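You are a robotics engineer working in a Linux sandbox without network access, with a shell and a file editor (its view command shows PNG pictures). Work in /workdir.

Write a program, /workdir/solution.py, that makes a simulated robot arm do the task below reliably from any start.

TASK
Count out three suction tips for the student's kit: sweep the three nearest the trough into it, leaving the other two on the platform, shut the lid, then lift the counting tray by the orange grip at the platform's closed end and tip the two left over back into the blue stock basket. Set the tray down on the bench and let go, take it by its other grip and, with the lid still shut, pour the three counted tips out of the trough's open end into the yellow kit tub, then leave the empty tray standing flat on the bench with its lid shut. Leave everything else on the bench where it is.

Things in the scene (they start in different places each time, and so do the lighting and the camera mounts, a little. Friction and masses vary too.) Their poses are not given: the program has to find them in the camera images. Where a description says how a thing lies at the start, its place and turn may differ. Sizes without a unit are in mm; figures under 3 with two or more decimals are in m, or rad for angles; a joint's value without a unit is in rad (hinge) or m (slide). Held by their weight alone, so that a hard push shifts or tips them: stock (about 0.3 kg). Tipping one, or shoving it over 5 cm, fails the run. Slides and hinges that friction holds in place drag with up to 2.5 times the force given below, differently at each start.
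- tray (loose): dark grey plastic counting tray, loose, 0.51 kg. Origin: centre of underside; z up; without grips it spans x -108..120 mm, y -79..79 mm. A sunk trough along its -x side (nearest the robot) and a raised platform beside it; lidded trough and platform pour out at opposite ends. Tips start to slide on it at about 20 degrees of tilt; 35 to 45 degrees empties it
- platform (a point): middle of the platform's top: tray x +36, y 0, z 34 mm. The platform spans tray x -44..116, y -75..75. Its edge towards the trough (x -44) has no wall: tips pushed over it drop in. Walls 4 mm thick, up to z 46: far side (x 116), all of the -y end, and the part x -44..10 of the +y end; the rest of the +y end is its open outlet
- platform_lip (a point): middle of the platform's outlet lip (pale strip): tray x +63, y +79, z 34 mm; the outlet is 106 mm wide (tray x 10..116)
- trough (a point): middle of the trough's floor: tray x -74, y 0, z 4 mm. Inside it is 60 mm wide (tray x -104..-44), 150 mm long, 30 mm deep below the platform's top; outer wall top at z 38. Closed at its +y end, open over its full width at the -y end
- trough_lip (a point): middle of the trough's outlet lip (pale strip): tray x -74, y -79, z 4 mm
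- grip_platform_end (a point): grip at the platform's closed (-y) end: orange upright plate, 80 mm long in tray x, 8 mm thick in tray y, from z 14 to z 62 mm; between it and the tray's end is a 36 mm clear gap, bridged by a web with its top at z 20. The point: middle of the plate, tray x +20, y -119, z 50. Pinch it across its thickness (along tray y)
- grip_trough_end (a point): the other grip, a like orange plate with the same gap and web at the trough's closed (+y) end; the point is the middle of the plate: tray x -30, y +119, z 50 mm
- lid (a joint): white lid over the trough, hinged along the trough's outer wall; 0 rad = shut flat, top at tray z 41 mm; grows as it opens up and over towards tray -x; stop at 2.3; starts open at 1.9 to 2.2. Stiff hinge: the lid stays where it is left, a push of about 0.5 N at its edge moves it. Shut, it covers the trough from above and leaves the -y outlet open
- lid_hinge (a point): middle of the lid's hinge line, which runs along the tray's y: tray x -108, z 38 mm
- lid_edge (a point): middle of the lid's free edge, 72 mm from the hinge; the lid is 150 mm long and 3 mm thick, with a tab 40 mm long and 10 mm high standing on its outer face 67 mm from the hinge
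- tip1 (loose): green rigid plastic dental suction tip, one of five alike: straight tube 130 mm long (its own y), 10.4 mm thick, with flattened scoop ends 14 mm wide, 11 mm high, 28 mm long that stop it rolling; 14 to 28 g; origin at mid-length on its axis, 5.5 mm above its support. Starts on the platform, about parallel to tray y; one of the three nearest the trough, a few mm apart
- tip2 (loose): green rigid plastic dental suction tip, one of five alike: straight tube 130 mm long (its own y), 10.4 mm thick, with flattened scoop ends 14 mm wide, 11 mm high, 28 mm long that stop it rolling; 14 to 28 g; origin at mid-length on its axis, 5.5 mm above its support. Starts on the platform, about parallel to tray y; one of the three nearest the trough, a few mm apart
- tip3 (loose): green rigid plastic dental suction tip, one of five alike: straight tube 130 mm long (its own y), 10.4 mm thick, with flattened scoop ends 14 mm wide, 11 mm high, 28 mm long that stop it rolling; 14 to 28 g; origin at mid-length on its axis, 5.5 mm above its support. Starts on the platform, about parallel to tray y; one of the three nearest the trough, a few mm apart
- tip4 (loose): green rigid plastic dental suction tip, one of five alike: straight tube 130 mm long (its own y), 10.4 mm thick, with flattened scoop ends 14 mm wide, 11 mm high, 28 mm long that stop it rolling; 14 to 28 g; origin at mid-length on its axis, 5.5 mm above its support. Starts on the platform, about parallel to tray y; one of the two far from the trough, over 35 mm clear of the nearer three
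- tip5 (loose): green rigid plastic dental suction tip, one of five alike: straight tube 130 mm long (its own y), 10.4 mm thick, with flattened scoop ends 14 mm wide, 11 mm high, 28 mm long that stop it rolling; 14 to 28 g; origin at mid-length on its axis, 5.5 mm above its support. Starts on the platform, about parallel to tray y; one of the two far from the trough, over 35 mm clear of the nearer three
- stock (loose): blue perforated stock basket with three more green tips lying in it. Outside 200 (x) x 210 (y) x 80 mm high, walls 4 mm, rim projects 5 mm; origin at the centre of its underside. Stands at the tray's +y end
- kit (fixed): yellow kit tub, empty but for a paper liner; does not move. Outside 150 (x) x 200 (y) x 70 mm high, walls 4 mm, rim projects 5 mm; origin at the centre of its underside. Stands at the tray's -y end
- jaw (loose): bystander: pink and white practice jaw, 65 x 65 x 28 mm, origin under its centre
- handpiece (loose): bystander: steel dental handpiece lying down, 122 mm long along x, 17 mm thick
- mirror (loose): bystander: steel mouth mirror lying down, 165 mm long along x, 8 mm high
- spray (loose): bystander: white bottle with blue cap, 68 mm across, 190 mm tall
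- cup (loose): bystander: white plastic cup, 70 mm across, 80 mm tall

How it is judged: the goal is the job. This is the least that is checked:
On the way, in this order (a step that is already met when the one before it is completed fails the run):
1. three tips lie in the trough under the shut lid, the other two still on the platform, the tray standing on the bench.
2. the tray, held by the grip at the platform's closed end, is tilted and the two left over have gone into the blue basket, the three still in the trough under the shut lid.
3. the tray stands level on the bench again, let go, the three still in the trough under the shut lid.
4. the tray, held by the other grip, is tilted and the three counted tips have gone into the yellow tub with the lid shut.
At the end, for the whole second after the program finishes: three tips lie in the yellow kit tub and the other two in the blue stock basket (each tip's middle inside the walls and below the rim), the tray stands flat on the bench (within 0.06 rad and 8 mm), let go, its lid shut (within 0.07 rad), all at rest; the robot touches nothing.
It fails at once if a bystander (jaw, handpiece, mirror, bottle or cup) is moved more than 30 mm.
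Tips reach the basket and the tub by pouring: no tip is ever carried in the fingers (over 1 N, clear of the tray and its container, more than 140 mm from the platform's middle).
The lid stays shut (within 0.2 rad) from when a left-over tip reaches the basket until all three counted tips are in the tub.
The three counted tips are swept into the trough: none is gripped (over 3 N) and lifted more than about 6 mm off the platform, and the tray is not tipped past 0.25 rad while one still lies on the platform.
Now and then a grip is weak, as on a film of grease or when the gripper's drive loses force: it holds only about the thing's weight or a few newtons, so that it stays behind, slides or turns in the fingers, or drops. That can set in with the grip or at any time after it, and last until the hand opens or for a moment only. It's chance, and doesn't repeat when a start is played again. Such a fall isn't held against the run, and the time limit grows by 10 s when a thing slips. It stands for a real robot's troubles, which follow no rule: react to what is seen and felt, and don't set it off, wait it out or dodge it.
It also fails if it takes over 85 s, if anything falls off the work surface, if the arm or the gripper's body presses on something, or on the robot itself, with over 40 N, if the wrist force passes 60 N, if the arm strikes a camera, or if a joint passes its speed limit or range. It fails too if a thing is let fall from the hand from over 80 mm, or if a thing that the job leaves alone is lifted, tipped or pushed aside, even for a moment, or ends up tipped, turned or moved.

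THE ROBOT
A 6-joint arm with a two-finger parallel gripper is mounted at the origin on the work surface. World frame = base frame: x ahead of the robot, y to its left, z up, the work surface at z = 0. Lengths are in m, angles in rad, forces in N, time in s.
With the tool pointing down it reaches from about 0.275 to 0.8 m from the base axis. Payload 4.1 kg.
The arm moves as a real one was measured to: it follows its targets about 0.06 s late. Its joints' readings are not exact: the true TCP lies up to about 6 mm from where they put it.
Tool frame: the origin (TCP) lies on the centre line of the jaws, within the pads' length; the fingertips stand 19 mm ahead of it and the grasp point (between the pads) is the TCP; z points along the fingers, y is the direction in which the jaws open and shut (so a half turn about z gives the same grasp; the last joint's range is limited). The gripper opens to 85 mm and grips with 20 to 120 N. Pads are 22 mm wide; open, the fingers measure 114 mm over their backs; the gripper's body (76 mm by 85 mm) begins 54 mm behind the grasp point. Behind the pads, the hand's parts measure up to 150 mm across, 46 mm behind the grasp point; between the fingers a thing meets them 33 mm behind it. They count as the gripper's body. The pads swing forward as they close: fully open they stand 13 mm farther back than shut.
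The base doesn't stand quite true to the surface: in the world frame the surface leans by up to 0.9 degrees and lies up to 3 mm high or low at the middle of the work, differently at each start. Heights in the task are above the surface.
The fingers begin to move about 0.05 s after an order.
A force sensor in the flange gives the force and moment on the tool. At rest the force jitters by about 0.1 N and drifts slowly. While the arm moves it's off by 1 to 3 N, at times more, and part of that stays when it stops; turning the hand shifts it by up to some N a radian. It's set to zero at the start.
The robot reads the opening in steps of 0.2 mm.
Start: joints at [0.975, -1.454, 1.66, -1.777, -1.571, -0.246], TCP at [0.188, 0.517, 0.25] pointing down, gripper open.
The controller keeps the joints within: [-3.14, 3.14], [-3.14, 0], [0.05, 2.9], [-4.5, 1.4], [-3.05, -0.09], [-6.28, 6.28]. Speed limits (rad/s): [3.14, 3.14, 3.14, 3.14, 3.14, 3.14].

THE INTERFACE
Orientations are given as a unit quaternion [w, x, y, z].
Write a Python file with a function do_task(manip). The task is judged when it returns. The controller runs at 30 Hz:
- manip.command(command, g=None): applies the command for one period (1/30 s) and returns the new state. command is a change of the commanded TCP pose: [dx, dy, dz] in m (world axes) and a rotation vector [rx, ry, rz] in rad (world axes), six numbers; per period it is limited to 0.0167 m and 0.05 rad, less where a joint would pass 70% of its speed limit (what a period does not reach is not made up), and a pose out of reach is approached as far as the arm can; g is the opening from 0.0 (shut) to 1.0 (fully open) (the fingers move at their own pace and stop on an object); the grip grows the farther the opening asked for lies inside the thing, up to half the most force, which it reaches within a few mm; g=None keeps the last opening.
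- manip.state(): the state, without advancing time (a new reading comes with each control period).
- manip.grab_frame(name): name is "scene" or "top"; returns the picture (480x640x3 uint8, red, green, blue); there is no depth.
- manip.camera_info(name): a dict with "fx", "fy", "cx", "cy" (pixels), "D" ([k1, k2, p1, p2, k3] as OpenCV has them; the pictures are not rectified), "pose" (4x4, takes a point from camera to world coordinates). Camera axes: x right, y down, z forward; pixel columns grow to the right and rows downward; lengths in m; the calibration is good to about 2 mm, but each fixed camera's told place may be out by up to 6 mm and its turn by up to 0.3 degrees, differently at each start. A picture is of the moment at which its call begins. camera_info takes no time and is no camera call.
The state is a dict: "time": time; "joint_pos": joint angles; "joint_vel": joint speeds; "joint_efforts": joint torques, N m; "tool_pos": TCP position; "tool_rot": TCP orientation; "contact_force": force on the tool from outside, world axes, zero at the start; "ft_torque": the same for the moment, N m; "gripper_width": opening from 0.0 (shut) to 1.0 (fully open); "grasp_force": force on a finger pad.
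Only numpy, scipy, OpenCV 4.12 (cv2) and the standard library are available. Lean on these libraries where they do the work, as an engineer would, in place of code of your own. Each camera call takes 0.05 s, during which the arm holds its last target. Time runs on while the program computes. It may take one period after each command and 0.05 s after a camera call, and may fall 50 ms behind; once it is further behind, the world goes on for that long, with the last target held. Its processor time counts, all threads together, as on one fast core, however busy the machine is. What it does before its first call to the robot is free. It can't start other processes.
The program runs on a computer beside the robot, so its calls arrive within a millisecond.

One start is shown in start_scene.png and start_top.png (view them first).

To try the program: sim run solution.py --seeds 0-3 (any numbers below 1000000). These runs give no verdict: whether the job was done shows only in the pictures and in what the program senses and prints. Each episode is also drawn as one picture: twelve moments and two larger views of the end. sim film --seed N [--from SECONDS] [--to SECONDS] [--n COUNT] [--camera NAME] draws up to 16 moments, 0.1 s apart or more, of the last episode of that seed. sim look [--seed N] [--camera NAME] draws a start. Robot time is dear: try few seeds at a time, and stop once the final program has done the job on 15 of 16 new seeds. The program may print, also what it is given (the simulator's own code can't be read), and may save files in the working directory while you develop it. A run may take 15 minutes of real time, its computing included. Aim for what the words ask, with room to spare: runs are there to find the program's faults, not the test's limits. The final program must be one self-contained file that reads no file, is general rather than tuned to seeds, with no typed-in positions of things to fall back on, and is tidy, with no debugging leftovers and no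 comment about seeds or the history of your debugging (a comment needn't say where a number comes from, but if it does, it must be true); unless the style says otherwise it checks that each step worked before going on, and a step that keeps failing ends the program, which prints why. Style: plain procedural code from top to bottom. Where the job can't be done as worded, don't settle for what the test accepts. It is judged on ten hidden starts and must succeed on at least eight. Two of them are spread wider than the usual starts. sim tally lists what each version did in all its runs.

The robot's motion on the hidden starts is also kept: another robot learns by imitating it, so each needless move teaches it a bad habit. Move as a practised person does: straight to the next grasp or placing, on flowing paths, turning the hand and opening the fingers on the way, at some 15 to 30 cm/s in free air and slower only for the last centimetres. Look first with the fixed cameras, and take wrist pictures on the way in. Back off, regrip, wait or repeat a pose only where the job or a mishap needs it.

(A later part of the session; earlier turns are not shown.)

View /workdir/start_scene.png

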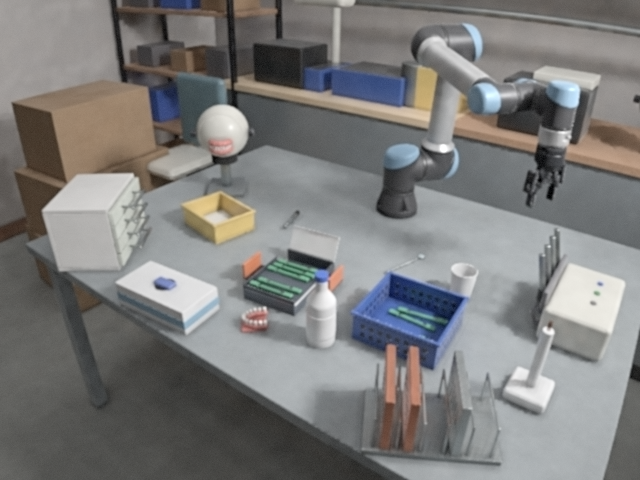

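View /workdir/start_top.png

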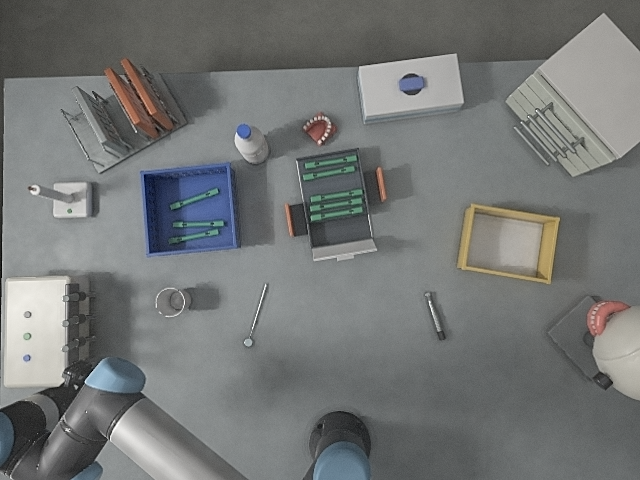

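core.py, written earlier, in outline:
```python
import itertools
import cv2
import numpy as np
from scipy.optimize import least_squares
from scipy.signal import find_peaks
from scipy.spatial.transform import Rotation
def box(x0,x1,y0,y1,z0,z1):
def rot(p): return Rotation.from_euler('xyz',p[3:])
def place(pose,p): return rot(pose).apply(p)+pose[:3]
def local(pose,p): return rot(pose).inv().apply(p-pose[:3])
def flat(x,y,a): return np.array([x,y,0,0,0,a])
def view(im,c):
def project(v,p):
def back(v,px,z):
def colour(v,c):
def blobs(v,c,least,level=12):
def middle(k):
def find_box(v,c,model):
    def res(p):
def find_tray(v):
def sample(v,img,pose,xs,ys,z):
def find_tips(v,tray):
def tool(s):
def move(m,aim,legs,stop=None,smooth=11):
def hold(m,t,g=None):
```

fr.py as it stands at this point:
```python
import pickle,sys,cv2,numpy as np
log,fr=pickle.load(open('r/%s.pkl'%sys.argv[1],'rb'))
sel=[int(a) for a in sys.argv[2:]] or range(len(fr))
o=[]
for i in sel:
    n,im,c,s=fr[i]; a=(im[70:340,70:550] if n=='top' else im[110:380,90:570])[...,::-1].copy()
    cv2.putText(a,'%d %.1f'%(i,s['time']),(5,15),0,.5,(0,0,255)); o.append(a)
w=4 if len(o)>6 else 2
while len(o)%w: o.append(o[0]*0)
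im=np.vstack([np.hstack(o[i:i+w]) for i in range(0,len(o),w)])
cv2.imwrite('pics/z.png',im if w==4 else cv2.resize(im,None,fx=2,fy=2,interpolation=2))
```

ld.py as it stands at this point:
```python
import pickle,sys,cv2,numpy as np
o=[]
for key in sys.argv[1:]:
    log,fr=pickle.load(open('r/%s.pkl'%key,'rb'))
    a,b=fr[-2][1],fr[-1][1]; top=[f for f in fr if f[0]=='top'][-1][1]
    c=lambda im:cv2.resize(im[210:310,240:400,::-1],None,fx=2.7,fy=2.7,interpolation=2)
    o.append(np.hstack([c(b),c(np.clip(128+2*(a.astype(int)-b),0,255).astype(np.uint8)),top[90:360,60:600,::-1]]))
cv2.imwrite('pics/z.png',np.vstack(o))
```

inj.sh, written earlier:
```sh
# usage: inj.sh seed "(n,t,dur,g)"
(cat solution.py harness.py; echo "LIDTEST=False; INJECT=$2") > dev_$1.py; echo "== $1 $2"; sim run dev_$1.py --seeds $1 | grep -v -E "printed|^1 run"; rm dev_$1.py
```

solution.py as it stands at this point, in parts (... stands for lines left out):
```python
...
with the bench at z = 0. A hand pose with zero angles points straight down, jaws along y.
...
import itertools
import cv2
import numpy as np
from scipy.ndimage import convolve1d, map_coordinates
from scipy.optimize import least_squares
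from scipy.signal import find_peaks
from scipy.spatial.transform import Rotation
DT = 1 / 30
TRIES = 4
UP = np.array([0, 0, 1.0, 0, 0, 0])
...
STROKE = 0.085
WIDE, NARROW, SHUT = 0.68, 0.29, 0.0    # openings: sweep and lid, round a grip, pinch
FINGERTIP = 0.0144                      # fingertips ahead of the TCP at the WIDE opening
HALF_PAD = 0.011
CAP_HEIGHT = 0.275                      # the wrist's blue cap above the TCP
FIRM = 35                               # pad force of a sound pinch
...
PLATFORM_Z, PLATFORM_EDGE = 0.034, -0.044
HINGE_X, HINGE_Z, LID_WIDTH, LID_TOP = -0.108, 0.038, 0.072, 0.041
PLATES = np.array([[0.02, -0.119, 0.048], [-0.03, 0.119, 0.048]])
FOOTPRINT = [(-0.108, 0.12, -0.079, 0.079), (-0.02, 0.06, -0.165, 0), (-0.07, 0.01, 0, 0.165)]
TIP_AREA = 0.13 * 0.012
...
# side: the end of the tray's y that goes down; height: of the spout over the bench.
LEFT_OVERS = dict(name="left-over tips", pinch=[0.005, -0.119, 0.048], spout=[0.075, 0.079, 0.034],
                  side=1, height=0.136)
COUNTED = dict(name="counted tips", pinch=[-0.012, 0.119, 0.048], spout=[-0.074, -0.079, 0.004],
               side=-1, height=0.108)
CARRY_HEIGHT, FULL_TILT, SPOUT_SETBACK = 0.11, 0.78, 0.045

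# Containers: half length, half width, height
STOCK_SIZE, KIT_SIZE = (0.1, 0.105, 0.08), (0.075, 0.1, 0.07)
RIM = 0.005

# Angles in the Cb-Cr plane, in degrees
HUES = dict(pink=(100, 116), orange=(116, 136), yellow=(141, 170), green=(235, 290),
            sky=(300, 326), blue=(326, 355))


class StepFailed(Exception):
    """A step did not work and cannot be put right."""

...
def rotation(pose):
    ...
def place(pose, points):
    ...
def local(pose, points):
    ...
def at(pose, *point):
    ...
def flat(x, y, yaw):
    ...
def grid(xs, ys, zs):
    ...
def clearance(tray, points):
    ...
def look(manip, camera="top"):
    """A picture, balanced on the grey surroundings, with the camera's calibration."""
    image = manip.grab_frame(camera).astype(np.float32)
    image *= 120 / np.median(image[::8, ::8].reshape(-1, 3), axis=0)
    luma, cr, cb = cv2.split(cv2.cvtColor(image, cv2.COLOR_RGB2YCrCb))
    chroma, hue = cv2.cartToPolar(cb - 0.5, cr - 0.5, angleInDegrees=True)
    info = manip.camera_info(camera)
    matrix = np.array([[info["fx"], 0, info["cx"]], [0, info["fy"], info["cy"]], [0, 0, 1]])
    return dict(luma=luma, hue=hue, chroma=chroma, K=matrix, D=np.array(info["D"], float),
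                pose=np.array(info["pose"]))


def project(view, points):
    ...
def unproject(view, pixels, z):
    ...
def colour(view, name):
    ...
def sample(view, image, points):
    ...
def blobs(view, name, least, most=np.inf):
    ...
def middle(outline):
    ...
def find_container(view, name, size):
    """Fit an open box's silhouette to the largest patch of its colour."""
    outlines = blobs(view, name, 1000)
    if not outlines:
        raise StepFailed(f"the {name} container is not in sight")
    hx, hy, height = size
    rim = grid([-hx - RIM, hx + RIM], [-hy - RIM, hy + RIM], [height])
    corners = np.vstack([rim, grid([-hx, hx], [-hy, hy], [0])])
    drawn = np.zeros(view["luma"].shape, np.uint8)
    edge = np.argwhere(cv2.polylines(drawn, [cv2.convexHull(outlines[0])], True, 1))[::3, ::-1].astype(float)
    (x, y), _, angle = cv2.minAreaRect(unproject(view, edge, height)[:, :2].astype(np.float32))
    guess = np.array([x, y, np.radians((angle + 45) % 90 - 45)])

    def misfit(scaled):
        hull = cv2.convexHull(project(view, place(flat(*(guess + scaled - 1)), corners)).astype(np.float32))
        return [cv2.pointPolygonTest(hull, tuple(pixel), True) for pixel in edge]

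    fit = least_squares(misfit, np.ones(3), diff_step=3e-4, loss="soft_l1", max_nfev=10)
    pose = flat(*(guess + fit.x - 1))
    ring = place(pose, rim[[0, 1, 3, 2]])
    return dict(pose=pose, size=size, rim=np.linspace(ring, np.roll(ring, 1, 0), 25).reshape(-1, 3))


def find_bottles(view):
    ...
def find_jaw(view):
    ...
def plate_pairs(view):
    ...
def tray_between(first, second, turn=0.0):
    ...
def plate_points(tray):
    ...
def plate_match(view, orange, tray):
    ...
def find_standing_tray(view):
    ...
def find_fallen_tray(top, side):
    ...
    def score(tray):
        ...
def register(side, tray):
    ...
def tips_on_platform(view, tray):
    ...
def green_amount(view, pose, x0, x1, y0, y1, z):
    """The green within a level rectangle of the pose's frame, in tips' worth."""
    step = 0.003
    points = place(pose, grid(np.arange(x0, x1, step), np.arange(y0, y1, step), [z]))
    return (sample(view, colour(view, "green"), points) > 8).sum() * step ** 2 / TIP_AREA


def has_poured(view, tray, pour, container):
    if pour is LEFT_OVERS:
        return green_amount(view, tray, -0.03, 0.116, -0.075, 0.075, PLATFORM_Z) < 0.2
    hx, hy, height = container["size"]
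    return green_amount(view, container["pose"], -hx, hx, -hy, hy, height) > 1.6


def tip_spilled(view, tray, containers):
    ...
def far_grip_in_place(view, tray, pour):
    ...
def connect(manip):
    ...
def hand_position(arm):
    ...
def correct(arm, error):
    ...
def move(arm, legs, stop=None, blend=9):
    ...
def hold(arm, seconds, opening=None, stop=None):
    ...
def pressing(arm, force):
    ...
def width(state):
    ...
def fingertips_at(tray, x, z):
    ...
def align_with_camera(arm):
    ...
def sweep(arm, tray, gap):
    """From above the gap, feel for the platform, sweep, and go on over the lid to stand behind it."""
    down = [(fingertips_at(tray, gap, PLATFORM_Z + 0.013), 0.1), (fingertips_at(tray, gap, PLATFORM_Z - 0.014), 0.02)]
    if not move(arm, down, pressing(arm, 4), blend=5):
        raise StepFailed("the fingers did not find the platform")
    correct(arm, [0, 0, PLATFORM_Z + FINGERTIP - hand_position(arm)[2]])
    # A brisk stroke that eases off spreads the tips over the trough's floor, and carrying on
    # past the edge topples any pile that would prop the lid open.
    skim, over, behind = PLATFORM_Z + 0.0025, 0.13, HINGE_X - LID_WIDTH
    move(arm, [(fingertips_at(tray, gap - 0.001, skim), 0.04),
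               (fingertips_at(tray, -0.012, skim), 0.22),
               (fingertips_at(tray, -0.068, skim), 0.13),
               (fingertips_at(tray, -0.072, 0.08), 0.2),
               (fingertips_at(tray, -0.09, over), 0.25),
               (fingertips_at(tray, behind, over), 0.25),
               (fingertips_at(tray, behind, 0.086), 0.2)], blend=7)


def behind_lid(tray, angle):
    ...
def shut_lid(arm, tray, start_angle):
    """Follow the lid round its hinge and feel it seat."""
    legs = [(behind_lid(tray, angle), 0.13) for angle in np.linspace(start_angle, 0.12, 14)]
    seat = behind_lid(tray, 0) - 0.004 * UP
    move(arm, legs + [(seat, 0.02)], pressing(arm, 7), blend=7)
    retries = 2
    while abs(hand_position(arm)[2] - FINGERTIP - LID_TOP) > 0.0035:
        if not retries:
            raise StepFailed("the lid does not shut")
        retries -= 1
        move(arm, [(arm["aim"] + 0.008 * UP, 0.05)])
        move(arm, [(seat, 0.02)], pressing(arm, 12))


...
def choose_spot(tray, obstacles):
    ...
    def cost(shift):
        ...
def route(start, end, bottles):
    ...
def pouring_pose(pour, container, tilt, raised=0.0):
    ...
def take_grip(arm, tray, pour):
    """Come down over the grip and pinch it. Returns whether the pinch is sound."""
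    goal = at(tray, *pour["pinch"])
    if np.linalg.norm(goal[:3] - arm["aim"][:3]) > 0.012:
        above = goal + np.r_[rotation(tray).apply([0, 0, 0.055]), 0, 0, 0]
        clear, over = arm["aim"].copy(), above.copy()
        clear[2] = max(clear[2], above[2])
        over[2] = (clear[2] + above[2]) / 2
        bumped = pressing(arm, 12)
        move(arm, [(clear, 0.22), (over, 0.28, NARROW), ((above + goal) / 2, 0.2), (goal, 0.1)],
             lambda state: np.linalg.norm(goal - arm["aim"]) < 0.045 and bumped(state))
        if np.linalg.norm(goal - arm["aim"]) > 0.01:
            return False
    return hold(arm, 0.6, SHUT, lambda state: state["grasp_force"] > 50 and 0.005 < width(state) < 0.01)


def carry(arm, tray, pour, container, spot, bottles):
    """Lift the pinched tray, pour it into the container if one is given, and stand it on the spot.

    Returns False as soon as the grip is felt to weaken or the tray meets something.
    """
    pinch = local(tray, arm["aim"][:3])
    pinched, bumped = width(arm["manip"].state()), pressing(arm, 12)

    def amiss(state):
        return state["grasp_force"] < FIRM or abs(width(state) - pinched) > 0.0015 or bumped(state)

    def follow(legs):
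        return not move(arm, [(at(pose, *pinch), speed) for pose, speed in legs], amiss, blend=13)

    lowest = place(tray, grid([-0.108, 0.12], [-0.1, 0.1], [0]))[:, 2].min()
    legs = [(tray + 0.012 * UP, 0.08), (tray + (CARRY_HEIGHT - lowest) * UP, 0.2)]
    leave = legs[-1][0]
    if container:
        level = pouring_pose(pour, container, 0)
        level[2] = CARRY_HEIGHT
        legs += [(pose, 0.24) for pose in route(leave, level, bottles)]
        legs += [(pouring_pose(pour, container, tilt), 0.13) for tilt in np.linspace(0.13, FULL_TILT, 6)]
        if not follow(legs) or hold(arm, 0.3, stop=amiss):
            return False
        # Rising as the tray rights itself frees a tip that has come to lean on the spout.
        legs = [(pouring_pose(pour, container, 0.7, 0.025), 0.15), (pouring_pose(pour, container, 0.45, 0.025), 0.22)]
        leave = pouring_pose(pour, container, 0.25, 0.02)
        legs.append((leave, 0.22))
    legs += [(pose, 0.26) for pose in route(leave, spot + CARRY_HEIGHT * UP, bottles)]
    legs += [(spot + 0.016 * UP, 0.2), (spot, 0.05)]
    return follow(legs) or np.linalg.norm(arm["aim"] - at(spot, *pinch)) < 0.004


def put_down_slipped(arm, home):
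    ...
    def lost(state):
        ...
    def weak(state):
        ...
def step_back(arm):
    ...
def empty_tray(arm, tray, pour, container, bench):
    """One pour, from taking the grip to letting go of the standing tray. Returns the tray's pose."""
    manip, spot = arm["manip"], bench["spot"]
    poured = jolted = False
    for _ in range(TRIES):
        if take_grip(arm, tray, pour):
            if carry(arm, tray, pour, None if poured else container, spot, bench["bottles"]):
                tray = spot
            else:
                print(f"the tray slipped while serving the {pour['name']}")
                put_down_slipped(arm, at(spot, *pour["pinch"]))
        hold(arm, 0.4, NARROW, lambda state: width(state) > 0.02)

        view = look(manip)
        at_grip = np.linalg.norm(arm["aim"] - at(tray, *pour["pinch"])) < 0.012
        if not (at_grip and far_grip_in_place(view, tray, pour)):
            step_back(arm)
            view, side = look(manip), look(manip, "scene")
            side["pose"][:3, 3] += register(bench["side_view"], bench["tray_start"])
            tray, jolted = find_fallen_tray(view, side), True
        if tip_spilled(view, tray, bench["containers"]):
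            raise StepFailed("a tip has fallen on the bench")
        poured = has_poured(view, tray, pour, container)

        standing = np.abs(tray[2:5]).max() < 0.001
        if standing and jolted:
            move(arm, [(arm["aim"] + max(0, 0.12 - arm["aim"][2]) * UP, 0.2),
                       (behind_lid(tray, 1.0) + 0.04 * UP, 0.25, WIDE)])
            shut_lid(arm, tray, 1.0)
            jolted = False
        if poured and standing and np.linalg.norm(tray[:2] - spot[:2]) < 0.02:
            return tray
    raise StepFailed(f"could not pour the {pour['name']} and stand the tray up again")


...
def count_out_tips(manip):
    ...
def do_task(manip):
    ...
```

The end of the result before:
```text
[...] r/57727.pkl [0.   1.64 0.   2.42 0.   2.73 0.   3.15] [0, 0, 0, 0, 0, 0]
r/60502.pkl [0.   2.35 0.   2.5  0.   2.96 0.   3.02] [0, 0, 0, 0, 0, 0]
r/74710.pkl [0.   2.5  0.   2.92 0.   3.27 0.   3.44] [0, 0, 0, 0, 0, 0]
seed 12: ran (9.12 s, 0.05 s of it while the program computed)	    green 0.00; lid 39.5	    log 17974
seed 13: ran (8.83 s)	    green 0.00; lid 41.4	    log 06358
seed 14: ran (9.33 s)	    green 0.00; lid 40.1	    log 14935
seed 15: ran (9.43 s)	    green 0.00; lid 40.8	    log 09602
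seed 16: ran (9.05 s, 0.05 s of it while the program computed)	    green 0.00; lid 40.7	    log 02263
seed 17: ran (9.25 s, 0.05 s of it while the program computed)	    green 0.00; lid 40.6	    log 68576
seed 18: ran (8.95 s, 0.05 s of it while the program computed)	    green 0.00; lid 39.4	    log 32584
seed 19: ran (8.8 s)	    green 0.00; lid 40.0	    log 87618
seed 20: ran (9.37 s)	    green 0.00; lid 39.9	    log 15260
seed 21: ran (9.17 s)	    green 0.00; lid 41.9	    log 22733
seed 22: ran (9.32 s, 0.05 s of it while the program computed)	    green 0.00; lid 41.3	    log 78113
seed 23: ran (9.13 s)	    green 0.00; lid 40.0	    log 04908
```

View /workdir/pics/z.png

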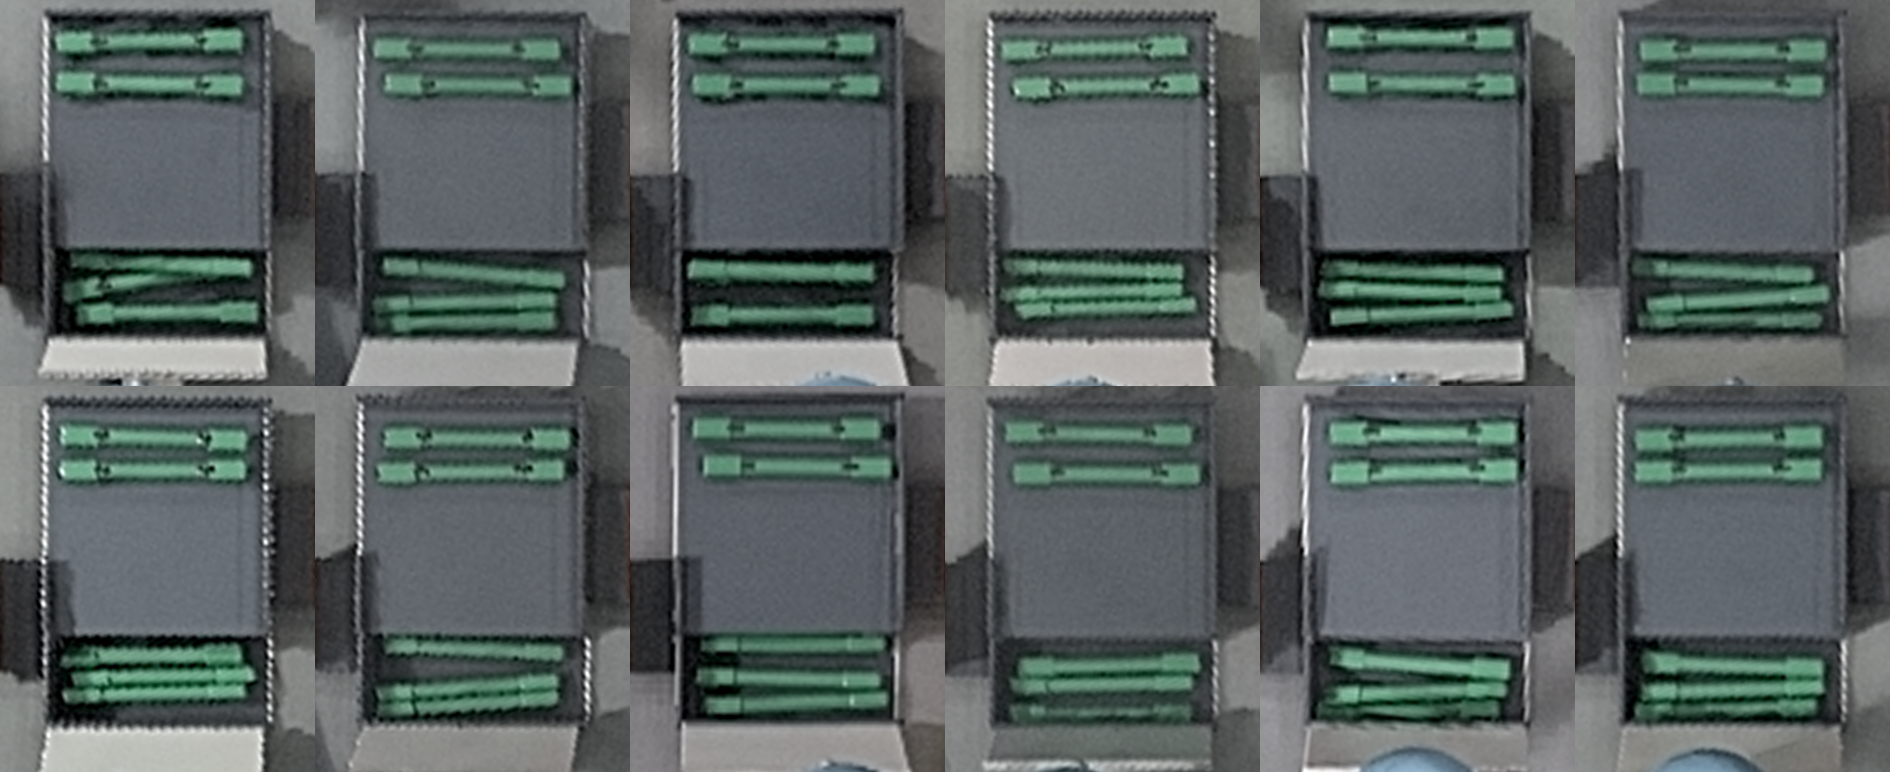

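```bash
cd /workdir; python3 - <<'E'
s=open('solution.py').read()
for a,b in [('green=(235, 290)','green=(210, 290)'),('points) > 8)','points) > 6)'),('height) > 1.6','height) > 2'),
 ('behind_lid(tray, 0) - 0.004 * UP','behind_lid(tray, 0) - 0.006 * UP'),
 ('while abs(hand_position(arm)[2] - FINGERTIP - LID_TOP) > 0.0035:','while not -0.005 < hand_position(arm)[2] - FINGERTIP - LID_TOP < 0.0035:')]:
    assert s.count(a)==1,a; s=s.replace(a,b)
open('solution.py','w').write(s)
E
cat > t5.py <<'E'
from solution import *
import pickle,glob
class M:
    def __init__(s,f): s.f=f
    def grab_frame(s,n): return s.f[1]
    def camera_info(s,n): return s.f[2]
for f in sorted(glob.glob('r/*.pkl')):
    log,fr=pickle.load(open(f,'rb'))
    tops=[look(M(x)) for x in fr if x[0]=='top']; kit=find_container(tops[0],'yellow',KIT_SIZE); st=find_container(tops[0],'blue',STOCK_SIZE); t=find_standing_tray(tops[0])
    print(f,len(tips_on_platform(tops[0],t)),len(tips_on_platform(tops[2],t)),'%.2f'%green_amount(tops[2],t,-.038,.039,-.075,.075,.04),sum(tip_spilled(v,t,[st,kit]) for v in tops),end=' | ')
E
python3 t5.py; echo; bash inj.sh 11 "(1,4.6,9,0.14)"; bash inj.sh 12 "(2,1.0,9,0.14)"; bash inj.sh 14 "(2,4.8,9,0.14)"; bash inj.sh 15 "(1,1.4,0.1,0.12)";  bash inj.sh 16 "(2,3.9,9,0.14)"; bash inj.sh 17 "(1,5.6,9,0.14)"
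```

```text
r/02263.pkl 5 2 0.00 0 | r/04908.pkl 5 2 0.00 0 | r/05316.pkl 5 2 0.00 0 | r/05621.pkl 5 2 0.00 0 | r/06358.pkl 5 2 0.00 0 | r/09602.pkl 5 2 0.00 0 | r/11951.pkl 5 2 0.00 0 | r/13966.pkl 5 2 0.00 0 | r/14935.pkl 5 2 0.00 0 | r/15058.pkl 5 2 0.00 0 | r/15260.pkl 5 2 0.00 0 | r/17974.pkl 5 2 0.00 0 | r/22733.pkl 5 2 0.00 0 | r/26179.pkl 5 2 0.00 0 | r/32584.pkl 5 2 0.00 0 | r/37140.pkl 5 2 0.00 0 | r/42170.pkl 5 2 0.00 0 | r/57727.pkl 5 2 0.00 0 | r/60502.pkl 5 2 0.00 0 | r/68576.pkl 5 2 0.00 0 | r/74710.pkl 5 2 0.00 0 | r/78113.pkl 5 2 0.00 0 | r/87618.pkl 5 2 0.00 0 | 
== 11 (1,4.6,9,0.14)
seed 11: ran (19.2 s, 0.08 s of it while the program computed)
  peaks (forces smoothed over 0.04 s; joint_speed as a share of its limit): {'wrist_N': 21.43, 'joint_speed': 0.41}
    green 0.00; the tray slipped while serving the left-over tips
    fallen [ 0.4323  0.2713  0.0454  0.5128 -0.0315  0.1985]
    stopped: a tip has fallen on the bench
    t 17.8
    log 05394
seed 11 drawn, picture: /workdir/pics/film_57_11.png
== 12 (2,1.0,9,0.14)
seed 12: ran (34.99 s, 0.11 s of it while the program computed)
  peaks (forces smoothed over 0.04 s; joint_speed as a share of its limit): {'wrist_N': 26.94, 'joint_speed': 0.36}
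    green 0.00; green 0.00; the tray slipped while serving the counted tips
    fallen [ 0.5712  0.0454  0.      0.      0.     -0.1886]
    green 0.00; green 2.79; done
    t 33.6
    log 17974
seed 12 drawn, picture: /workdir/pics/film_58_12.png
== 14 (2,4.8,9,0.14)
seed 14: ran (37.28 s, 0.1 s of it while the program computed)
  peaks (forces smoothed over 0.04 s; joint_speed as a share of its limit): {'wrist_N': 40.73, 'joint_speed': 0.4}
    green 0.00; green 0.00; the tray slipped while serving the counted tips
    fallen [ 0.508  -0.2629  0.0267 -0.2843 -0.1076  0.3051]
    green 3.59; green 3.77; done
    t 35.9
    log 14935
seed 14 drawn, picture: /workdir/pics/film_59_14.png
== 15 (1,1.4,0.1,0.12)
seed 15: ran (34.08 s)
  peaks (forces smoothed over 0.04 s; joint_speed as a share of its limit): {'wrist_N': 25.86, 'joint_speed': 0.37}
    green 0.00; the tray slipped while serving the left-over tips
    green 2.69; green 0.00; green 2.80; done
    t 32.7
    log 09602
seed 15 drawn, picture: /workdir/pics/film_60_15.png
== 16 (2,3.9,9,0.14)
seed 16: ran (37.78 s, 0.23 s of it while the program computed)
  peaks (forces smoothed over 0.04 s; joint_speed as a share of its limit): {'wrist_N': 49.59, 'joint_speed': 0.41}
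    green 0.00; green 0.00; the tray slipped while serving the counted tips
    fallen [ 0.5352 -0.1885  0.0311 -0.2955 -0.206   0.2467]
    green 3.14; the tray slipped while serving the counted tips
    fallen [ 0.5775  0.032   0.      0.      0.     -0.1428]
    green 3.22; done
    t 36.4
    log 02263
seed 16 drawn, picture: /workdir/pics/film_61_16.png
== 17 (1,5.6,9,0.14)
seed 17: ran (34.68 s, 0.2 s of it while the program computed)
  peaks (forces smoothed over 0.04 s; joint_speed as a share of its limit): {'wrist_N': 25.0, 'joint_speed': 0.38}
    green 0.00; the tray slipped while serving the left-over tips
    fallen [ 0.5399  0.0431  0.      0.      0.     -0.0694]
    green 0.00; green 0.00; green 3.36; done
    t 33.3
    log 68576
seed 17 drawn, picture: /workdir/pics/film_62_17.png
```

```bash
cd /workdir; cat > pk.py <<'E'
import pickle,sys,numpy as np
from core import tool
np.set_printoptions(precision=3,suppress=True,linewidth=200,floatmode='fixed',sign=' ')
log,fr=pickle.load(open('r/%s.pkl'%sys.argv[1],'rb'))
i=np.argmax([np.linalg.norm(s['contact_force']) for s in log])
for s in log[i-16:i+10:2]: print('%.2f'%s['time'],tool(s),'F %5.1f %5.1f %5.1f'%tuple(s['contact_force']),'w %.1f gf %.0f'%(s['gripper_width']*85,s['grasp_force']))
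E
python3 pk.py 14935; echo; python3 pk.py 02263; python3 fr.py 02263 6 7 9 10 11 12
```

View /workdir/pics/z.png

```text
32.07 [ 0.566  0.086  0.115  0.001  0.001  0.274] F  -0.8   0.2  -5.8 w 6.8 gf 59
32.13 [ 0.566  0.086  0.102  0.001  0.001  0.274] F  -0.2  -0.2  -5.8 w 6.8 gf 58
32.20 [ 0.566  0.086  0.089  0.001  0.001  0.274] F   0.7   0.2  -5.7 w 6.8 gf 58
32.27 [ 0.566  0.086  0.077  0.001  0.002  0.274] F  -0.4   0.0  -7.4 w 6.8 gf 58
32.33 [ 0.566  0.086  0.069  0.001  0.001  0.274] F  -2.4   1.3   0.8 w 6.8 gf 59
32.40 [ 0.566  0.086  0.063  0.000  0.001  0.274] F  -3.4   0.7   0.7 w 6.8 gf 59
32.47 [ 0.566  0.086  0.059  0.000  0.000  0.274] F  -3.4   0.3   1.0 w 6.8 gf 60
32.53 [ 0.566  0.086  0.056 -0.000  0.000  0.274] F  -4.0  -0.1   2.0 w 6.8 gf 60
32.60 [ 0.567  0.086  0.054 -0.000 -0.002  0.274] F -22.5   7.3  43.5 w 7.0 gf 67
32.67 [ 0.567  0.086  0.054 -0.001 -0.002  0.274] F  -0.4   0.5  -0.3 w 12.8 gf 0
32.73 [ 0.566  0.086  0.053 -0.000 -0.000  0.274] F  -0.2   0.7  -0.3 w 22.6 gf 0
32.85 [ 0.566  0.086  0.053  0.000  0.000  0.274] F  -0.3   0.3  -0.7 w 24.7 gf 0
32.92 [ 0.566  0.086  0.054  0.000  0.001  0.274] F   0.1   0.4  -1.6 w 24.7 gf 0

29.31 [ 0.578  0.161  0.079  0.000  0.001 -0.113] F  -4.9   4.4   0.9 w 6.8 gf 59
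29.38 [ 0.578  0.161  0.070 -0.000  0.001 -0.113] F  -5.8   2.2  -0.2 w 6.8 gf 59
29.44 [ 0.578  0.161  0.064 -0.000  0.001 -0.113] F  -5.8   2.8  -0.1 w 6.8 gf 59
29.51 [ 0.578  0.161  0.060 -0.000  0.000 -0.113] F  -5.1   2.7   0.2 w 6.8 gf 59
29.57 [ 0.579  0.162  0.058  0.001 -0.002 -0.113] F -18.3   9.6  38.3 w 6.8 gf 67
29.64 [ 0.579  0.162  0.058  0.001 -0.004 -0.113] F -17.9   6.1  35.0 w 6.8 gf 66
29.71 [ 0.579  0.162  0.058  0.001 -0.004 -0.113] F -17.6   5.7  33.2 w 6.8 gf 65
29.77 [ 0.579  0.162  0.058  0.001 -0.004 -0.113] F -20.8   7.5  38.8 w 6.8 gf 67
29.84 [ 0.579  0.162  0.057  0.002 -0.005 -0.112] F -21.3  12.6  48.6 w 6.8 gf 73
29.91 [ 0.579  0.162  0.056  0.001 -0.004 -0.113] F  -3.4   2.2  -0.7 w 12.7 gf 0
29.98 [ 0.578  0.161  0.055  0.000 -0.001 -0.113] F  -3.4   2.0   0.3 w 22.6 gf 0
30.09 [ 0.578  0.161  0.054 -0.000  0.000 -0.113] F  -3.2   2.2  -0.2 w 24.7 gf 0
30.16 [ 0.578  0.161  0.055 -0.000  0.001 -0.113] F  -3.7   2.2  -1.1 w 24.7 gf 0
```

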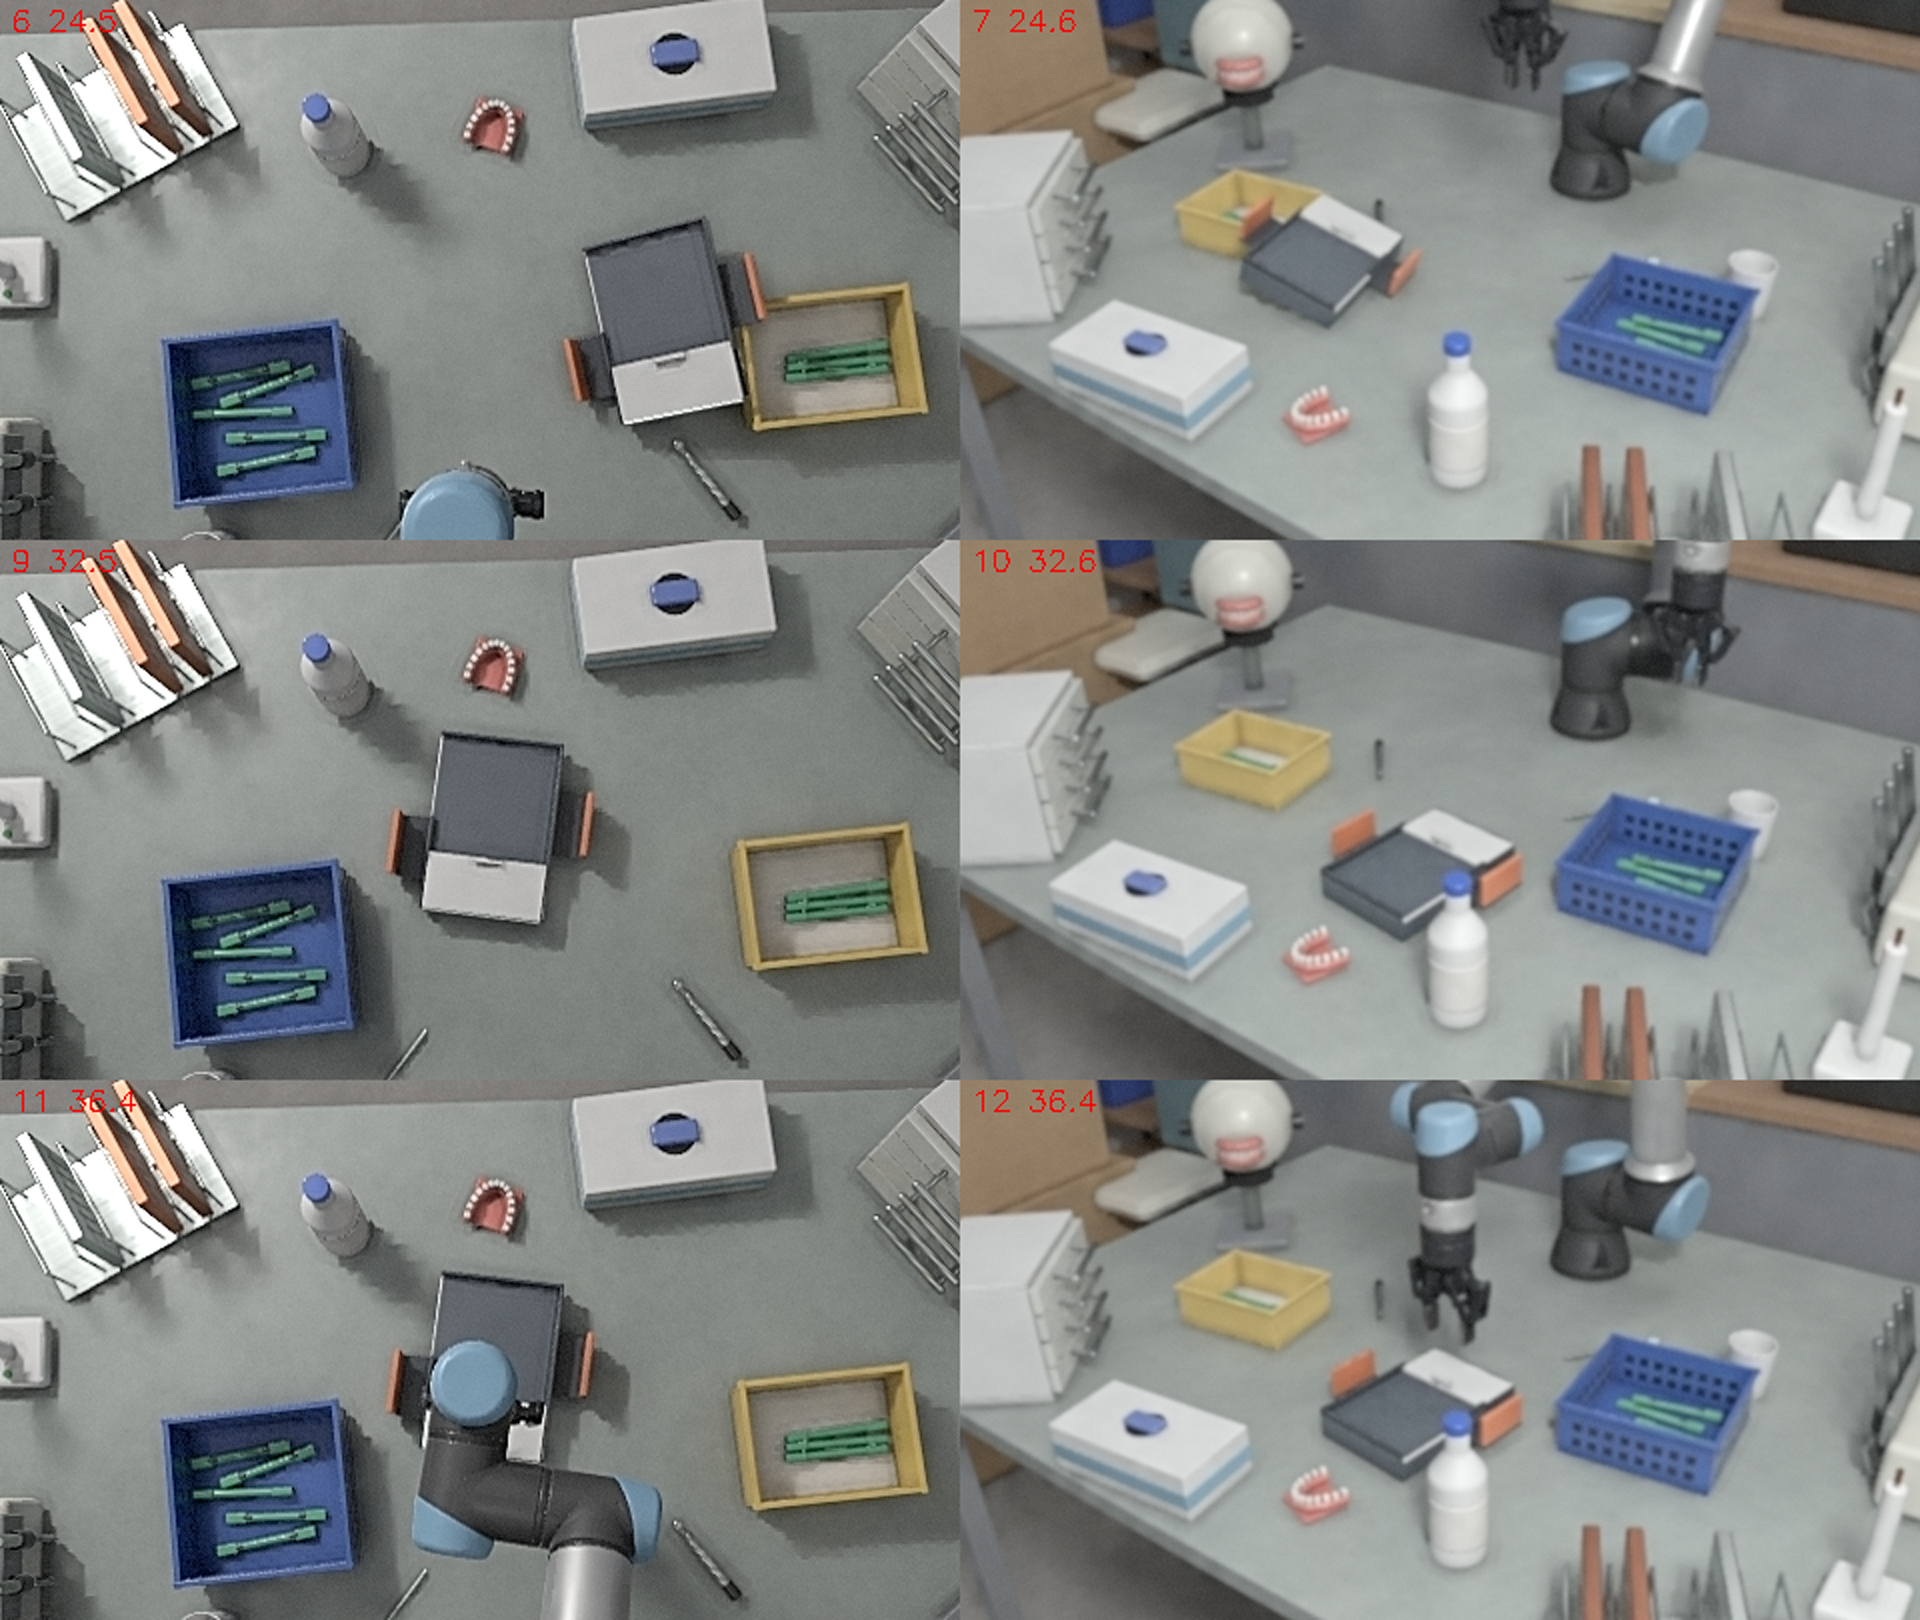

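```bash
cd /workdir; python3 - <<'E'
s=open('solution.py').read()
for a,b in [('''    legs += [(spot + 0.016 * UP, 0.2), (spot, 0.05)]
    return follow(legs) or np.linalg.norm(arm["aim"] - at(spot, *pinch)) < 0.004
''','''    legs += [(spot + 0.02 * UP, 0.2), (spot, 0.035)]
    return follow(legs) or np.linalg.norm(arm["aim"] - at(spot, *pinch)) < 0.01
'''),
('''        return not move(arm, [(at(pose, *pinch), speed) for pose, speed in legs], amiss, blend=13)
''','''        stopped = move(arm, [(at(pose, *pinch), speed) for pose, speed in legs], amiss, blend=13)
        if stopped and bumped(arm["manip"].state()):
            move(arm, [(arm["aim"] + 0.003 * UP, 0.05)], blend=3)
        return not stopped
'''),
('''at(tray, *pour["pinch"])) < 0.012
        if not (at''','''at(tray, *pour["pinch"])) < 0.015
        if not (at'''),
('''    if np.linalg.norm(goal[:3] - arm["aim"][:3]) > 0.012:''','''    if np.linalg.norm(goal[:3] - arm["aim"][:3]) > 0.015:'''),
('the tray slipped while','the tray slipped or met something while'),
('''        legs = [(pouring_pose(pour, container, 0.7, 0.025), 0.15), (pouring_pose(pour, container, 0.45, 0.025), 0.22)]
        leave = pouring_pose(pour, container, 0.25, 0.02)
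        legs.append((leave, 0.22))
''','''        leave = pouring_pose(pour, container, 0.25, 0.02)
        legs = [(pouring_pose(pour, container, 0.7, 0.025), 0.15),
                (pouring_pose(pour, container, 0.45, 0.025), 0.22), (leave, 0.22)]
'''),
('''    down = [(fingertips_at(tray, gap, PLATFORM_Z + 0.013), 0.1), (fingertips''','''    down = [(fingertips_at(tray, gap, PLATFORM_Z + 0.013), 0.1),
            (fingertips'''),
('# Containers: half length, half width, height','# Containers: half size in x and y, height'),
('''    return dict(luma=luma, hue=hue, chroma=chroma, K=matrix, D=np.array(info["D"], float),
                pose=np.array(info["pose"]))''','''    return dict(hue=hue, chroma=chroma, K=matrix, D=np.array(info["D"], float), pose=np.array(info["pose"]))'''),
('    luma, cr, cb =','    _, cr, cb ='),('view["luma"].shape','view["hue"].shape')]:
    assert s.count(a)==1,a; s=s.replace(a,b)
open('solution.py','w').write(s)
E
bash inj.sh 16 "(2,3.9,9,0.14)"; cat solution.py harness.py > dev.py; sim run dev.py --seeds 30-35 | grep -v -E "drawn|printed" | tee o.txt; python3 ld.py $(grep log o.txt | awk '{print $2}'); sim tally | tail -3
```

View /workdir/pics/z.png

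```text
== 16 (2,3.9,9,0.14)
seed 16: ran (35.6 s, 0.08 s of it while the program computed)
  peaks (forces smoothed over 0.04 s; joint_speed as a share of its limit): {'wrist_N': 24.04, 'joint_speed': 0.4}
    green 0.00; green 0.00; the tray slipped or met something while serving the counted tips
    fallen [ 0.5429 -0.2411  0.051  -0.5117  0.0318  0.0841]
    green 2.72; green 3.18; done
    t 34.2
    log 02263
seed 16 drawn, picture: /workdir/pics/film_63_16.png
seed 30: ran (32.0 s)
  peaks (forces smoothed over 0.04 s; joint_speed as a share of its limit): {'wrist_N': 19.68, 'joint_speed': 0.36}
    green 0.00; green 0.00; green 3.84; done
    t 27.8
    lid 51.6:0.4 50.3:0.5 48.9:1.1 47.6:0.8 46.3:0.6 45.0:0.4 43.6:0.8 42.3:0.9 40.9:0.6 39.6:7.6
    log 31896
seed 31: ran (31.37 s)
  peaks (forces smoothed over 0.04 s; joint_speed as a share of its limit): {'wrist_N': 26.09, 'joint_speed': 0.34}
    green 0.00; green 0.00; green 3.70; done
    t 27.1
    lid 51.6:0.5 50.3:0.5 48.9:0.6 47.6:-0.2 46.3:0.2 44.9:0.4 43.6:0.4 42.3:0.4 40.9:0.4 39.6:4.7
    log 76403
seed 32: ran (30.13 s)
  peaks (forces smoothed over 0.04 s; joint_speed as a share of its limit): {'wrist_N': 20.77, 'joint_speed': 0.33}
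    green 0.00; green 0.00; green 4.04; done
    t 25.9
    lid 52.3:0.8 51.0:0.8 49.6:0.6 48.3:0.7 46.9:0.7 45.6:1.2 44.3:0.7 43.0:0.7 41.6:0.9 40.3:4.3
    log 85826
seed 33: ran (31.37 s)
  peaks (forces smoothed over 0.04 s; joint_speed as a share of its limit): {'wrist_N': 23.09, 'joint_speed': 0.36}
    green 0.00; green 0.00; green 3.64; done
    t 27.3
    lid 53.6:0.5 52.3:0.6 51.0:0.4 49.6:0.7 48.3:0.4 47.0:1.0 45.6:0.6 44.3:0.8 43.0:0.5 41.7:9.0
    log 12605
seed 34: ran (30.83 s)
  peaks (forces smoothed over 0.04 s; joint_speed as a share of its limit): {'wrist_N': 29.34, 'joint_speed': 0.37}
    green 0.00; green 0.00; green 2.94; done
    t 26.7
    lid 52.9:1.0 51.6:1.1 50.3:1.2 49.0:0.9 47.6:1.2 46.3:1.2 45.0:1.5 43.6:1.2 42.3:1.0 41.0:12.2
    log 12125
seed 35: ran (32.13 s)
  peaks (forces smoothed over 0.04 s; joint_speed as a share of its limit): {'wrist_N': 25.01, 'joint_speed': 0.39}
    green 0.00; green 0.00; green 3.07; done
    t 27.9
    lid 52.2:0.6 50.9:0.7 49.6:0.5 48.3:0.7 46.9:0.5 45.6:0.7 44.3:0.9 42.9:0.6 41.6:0.3 40.5:18.3
    log 92300
6 run
version 20, dev_16.py: 1 runs, on seeds 16; peak wrist force 24 N, highest fall 46 mm, largest shift of a thing to be left alone 0 mm
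version 21, dev.py: 6 runs, on seeds 30-35; peak wrist force 29 N, highest fall 54 mm, largest shift of a thing to be left alone 0 mm
The program as it stands hasn't run.
```

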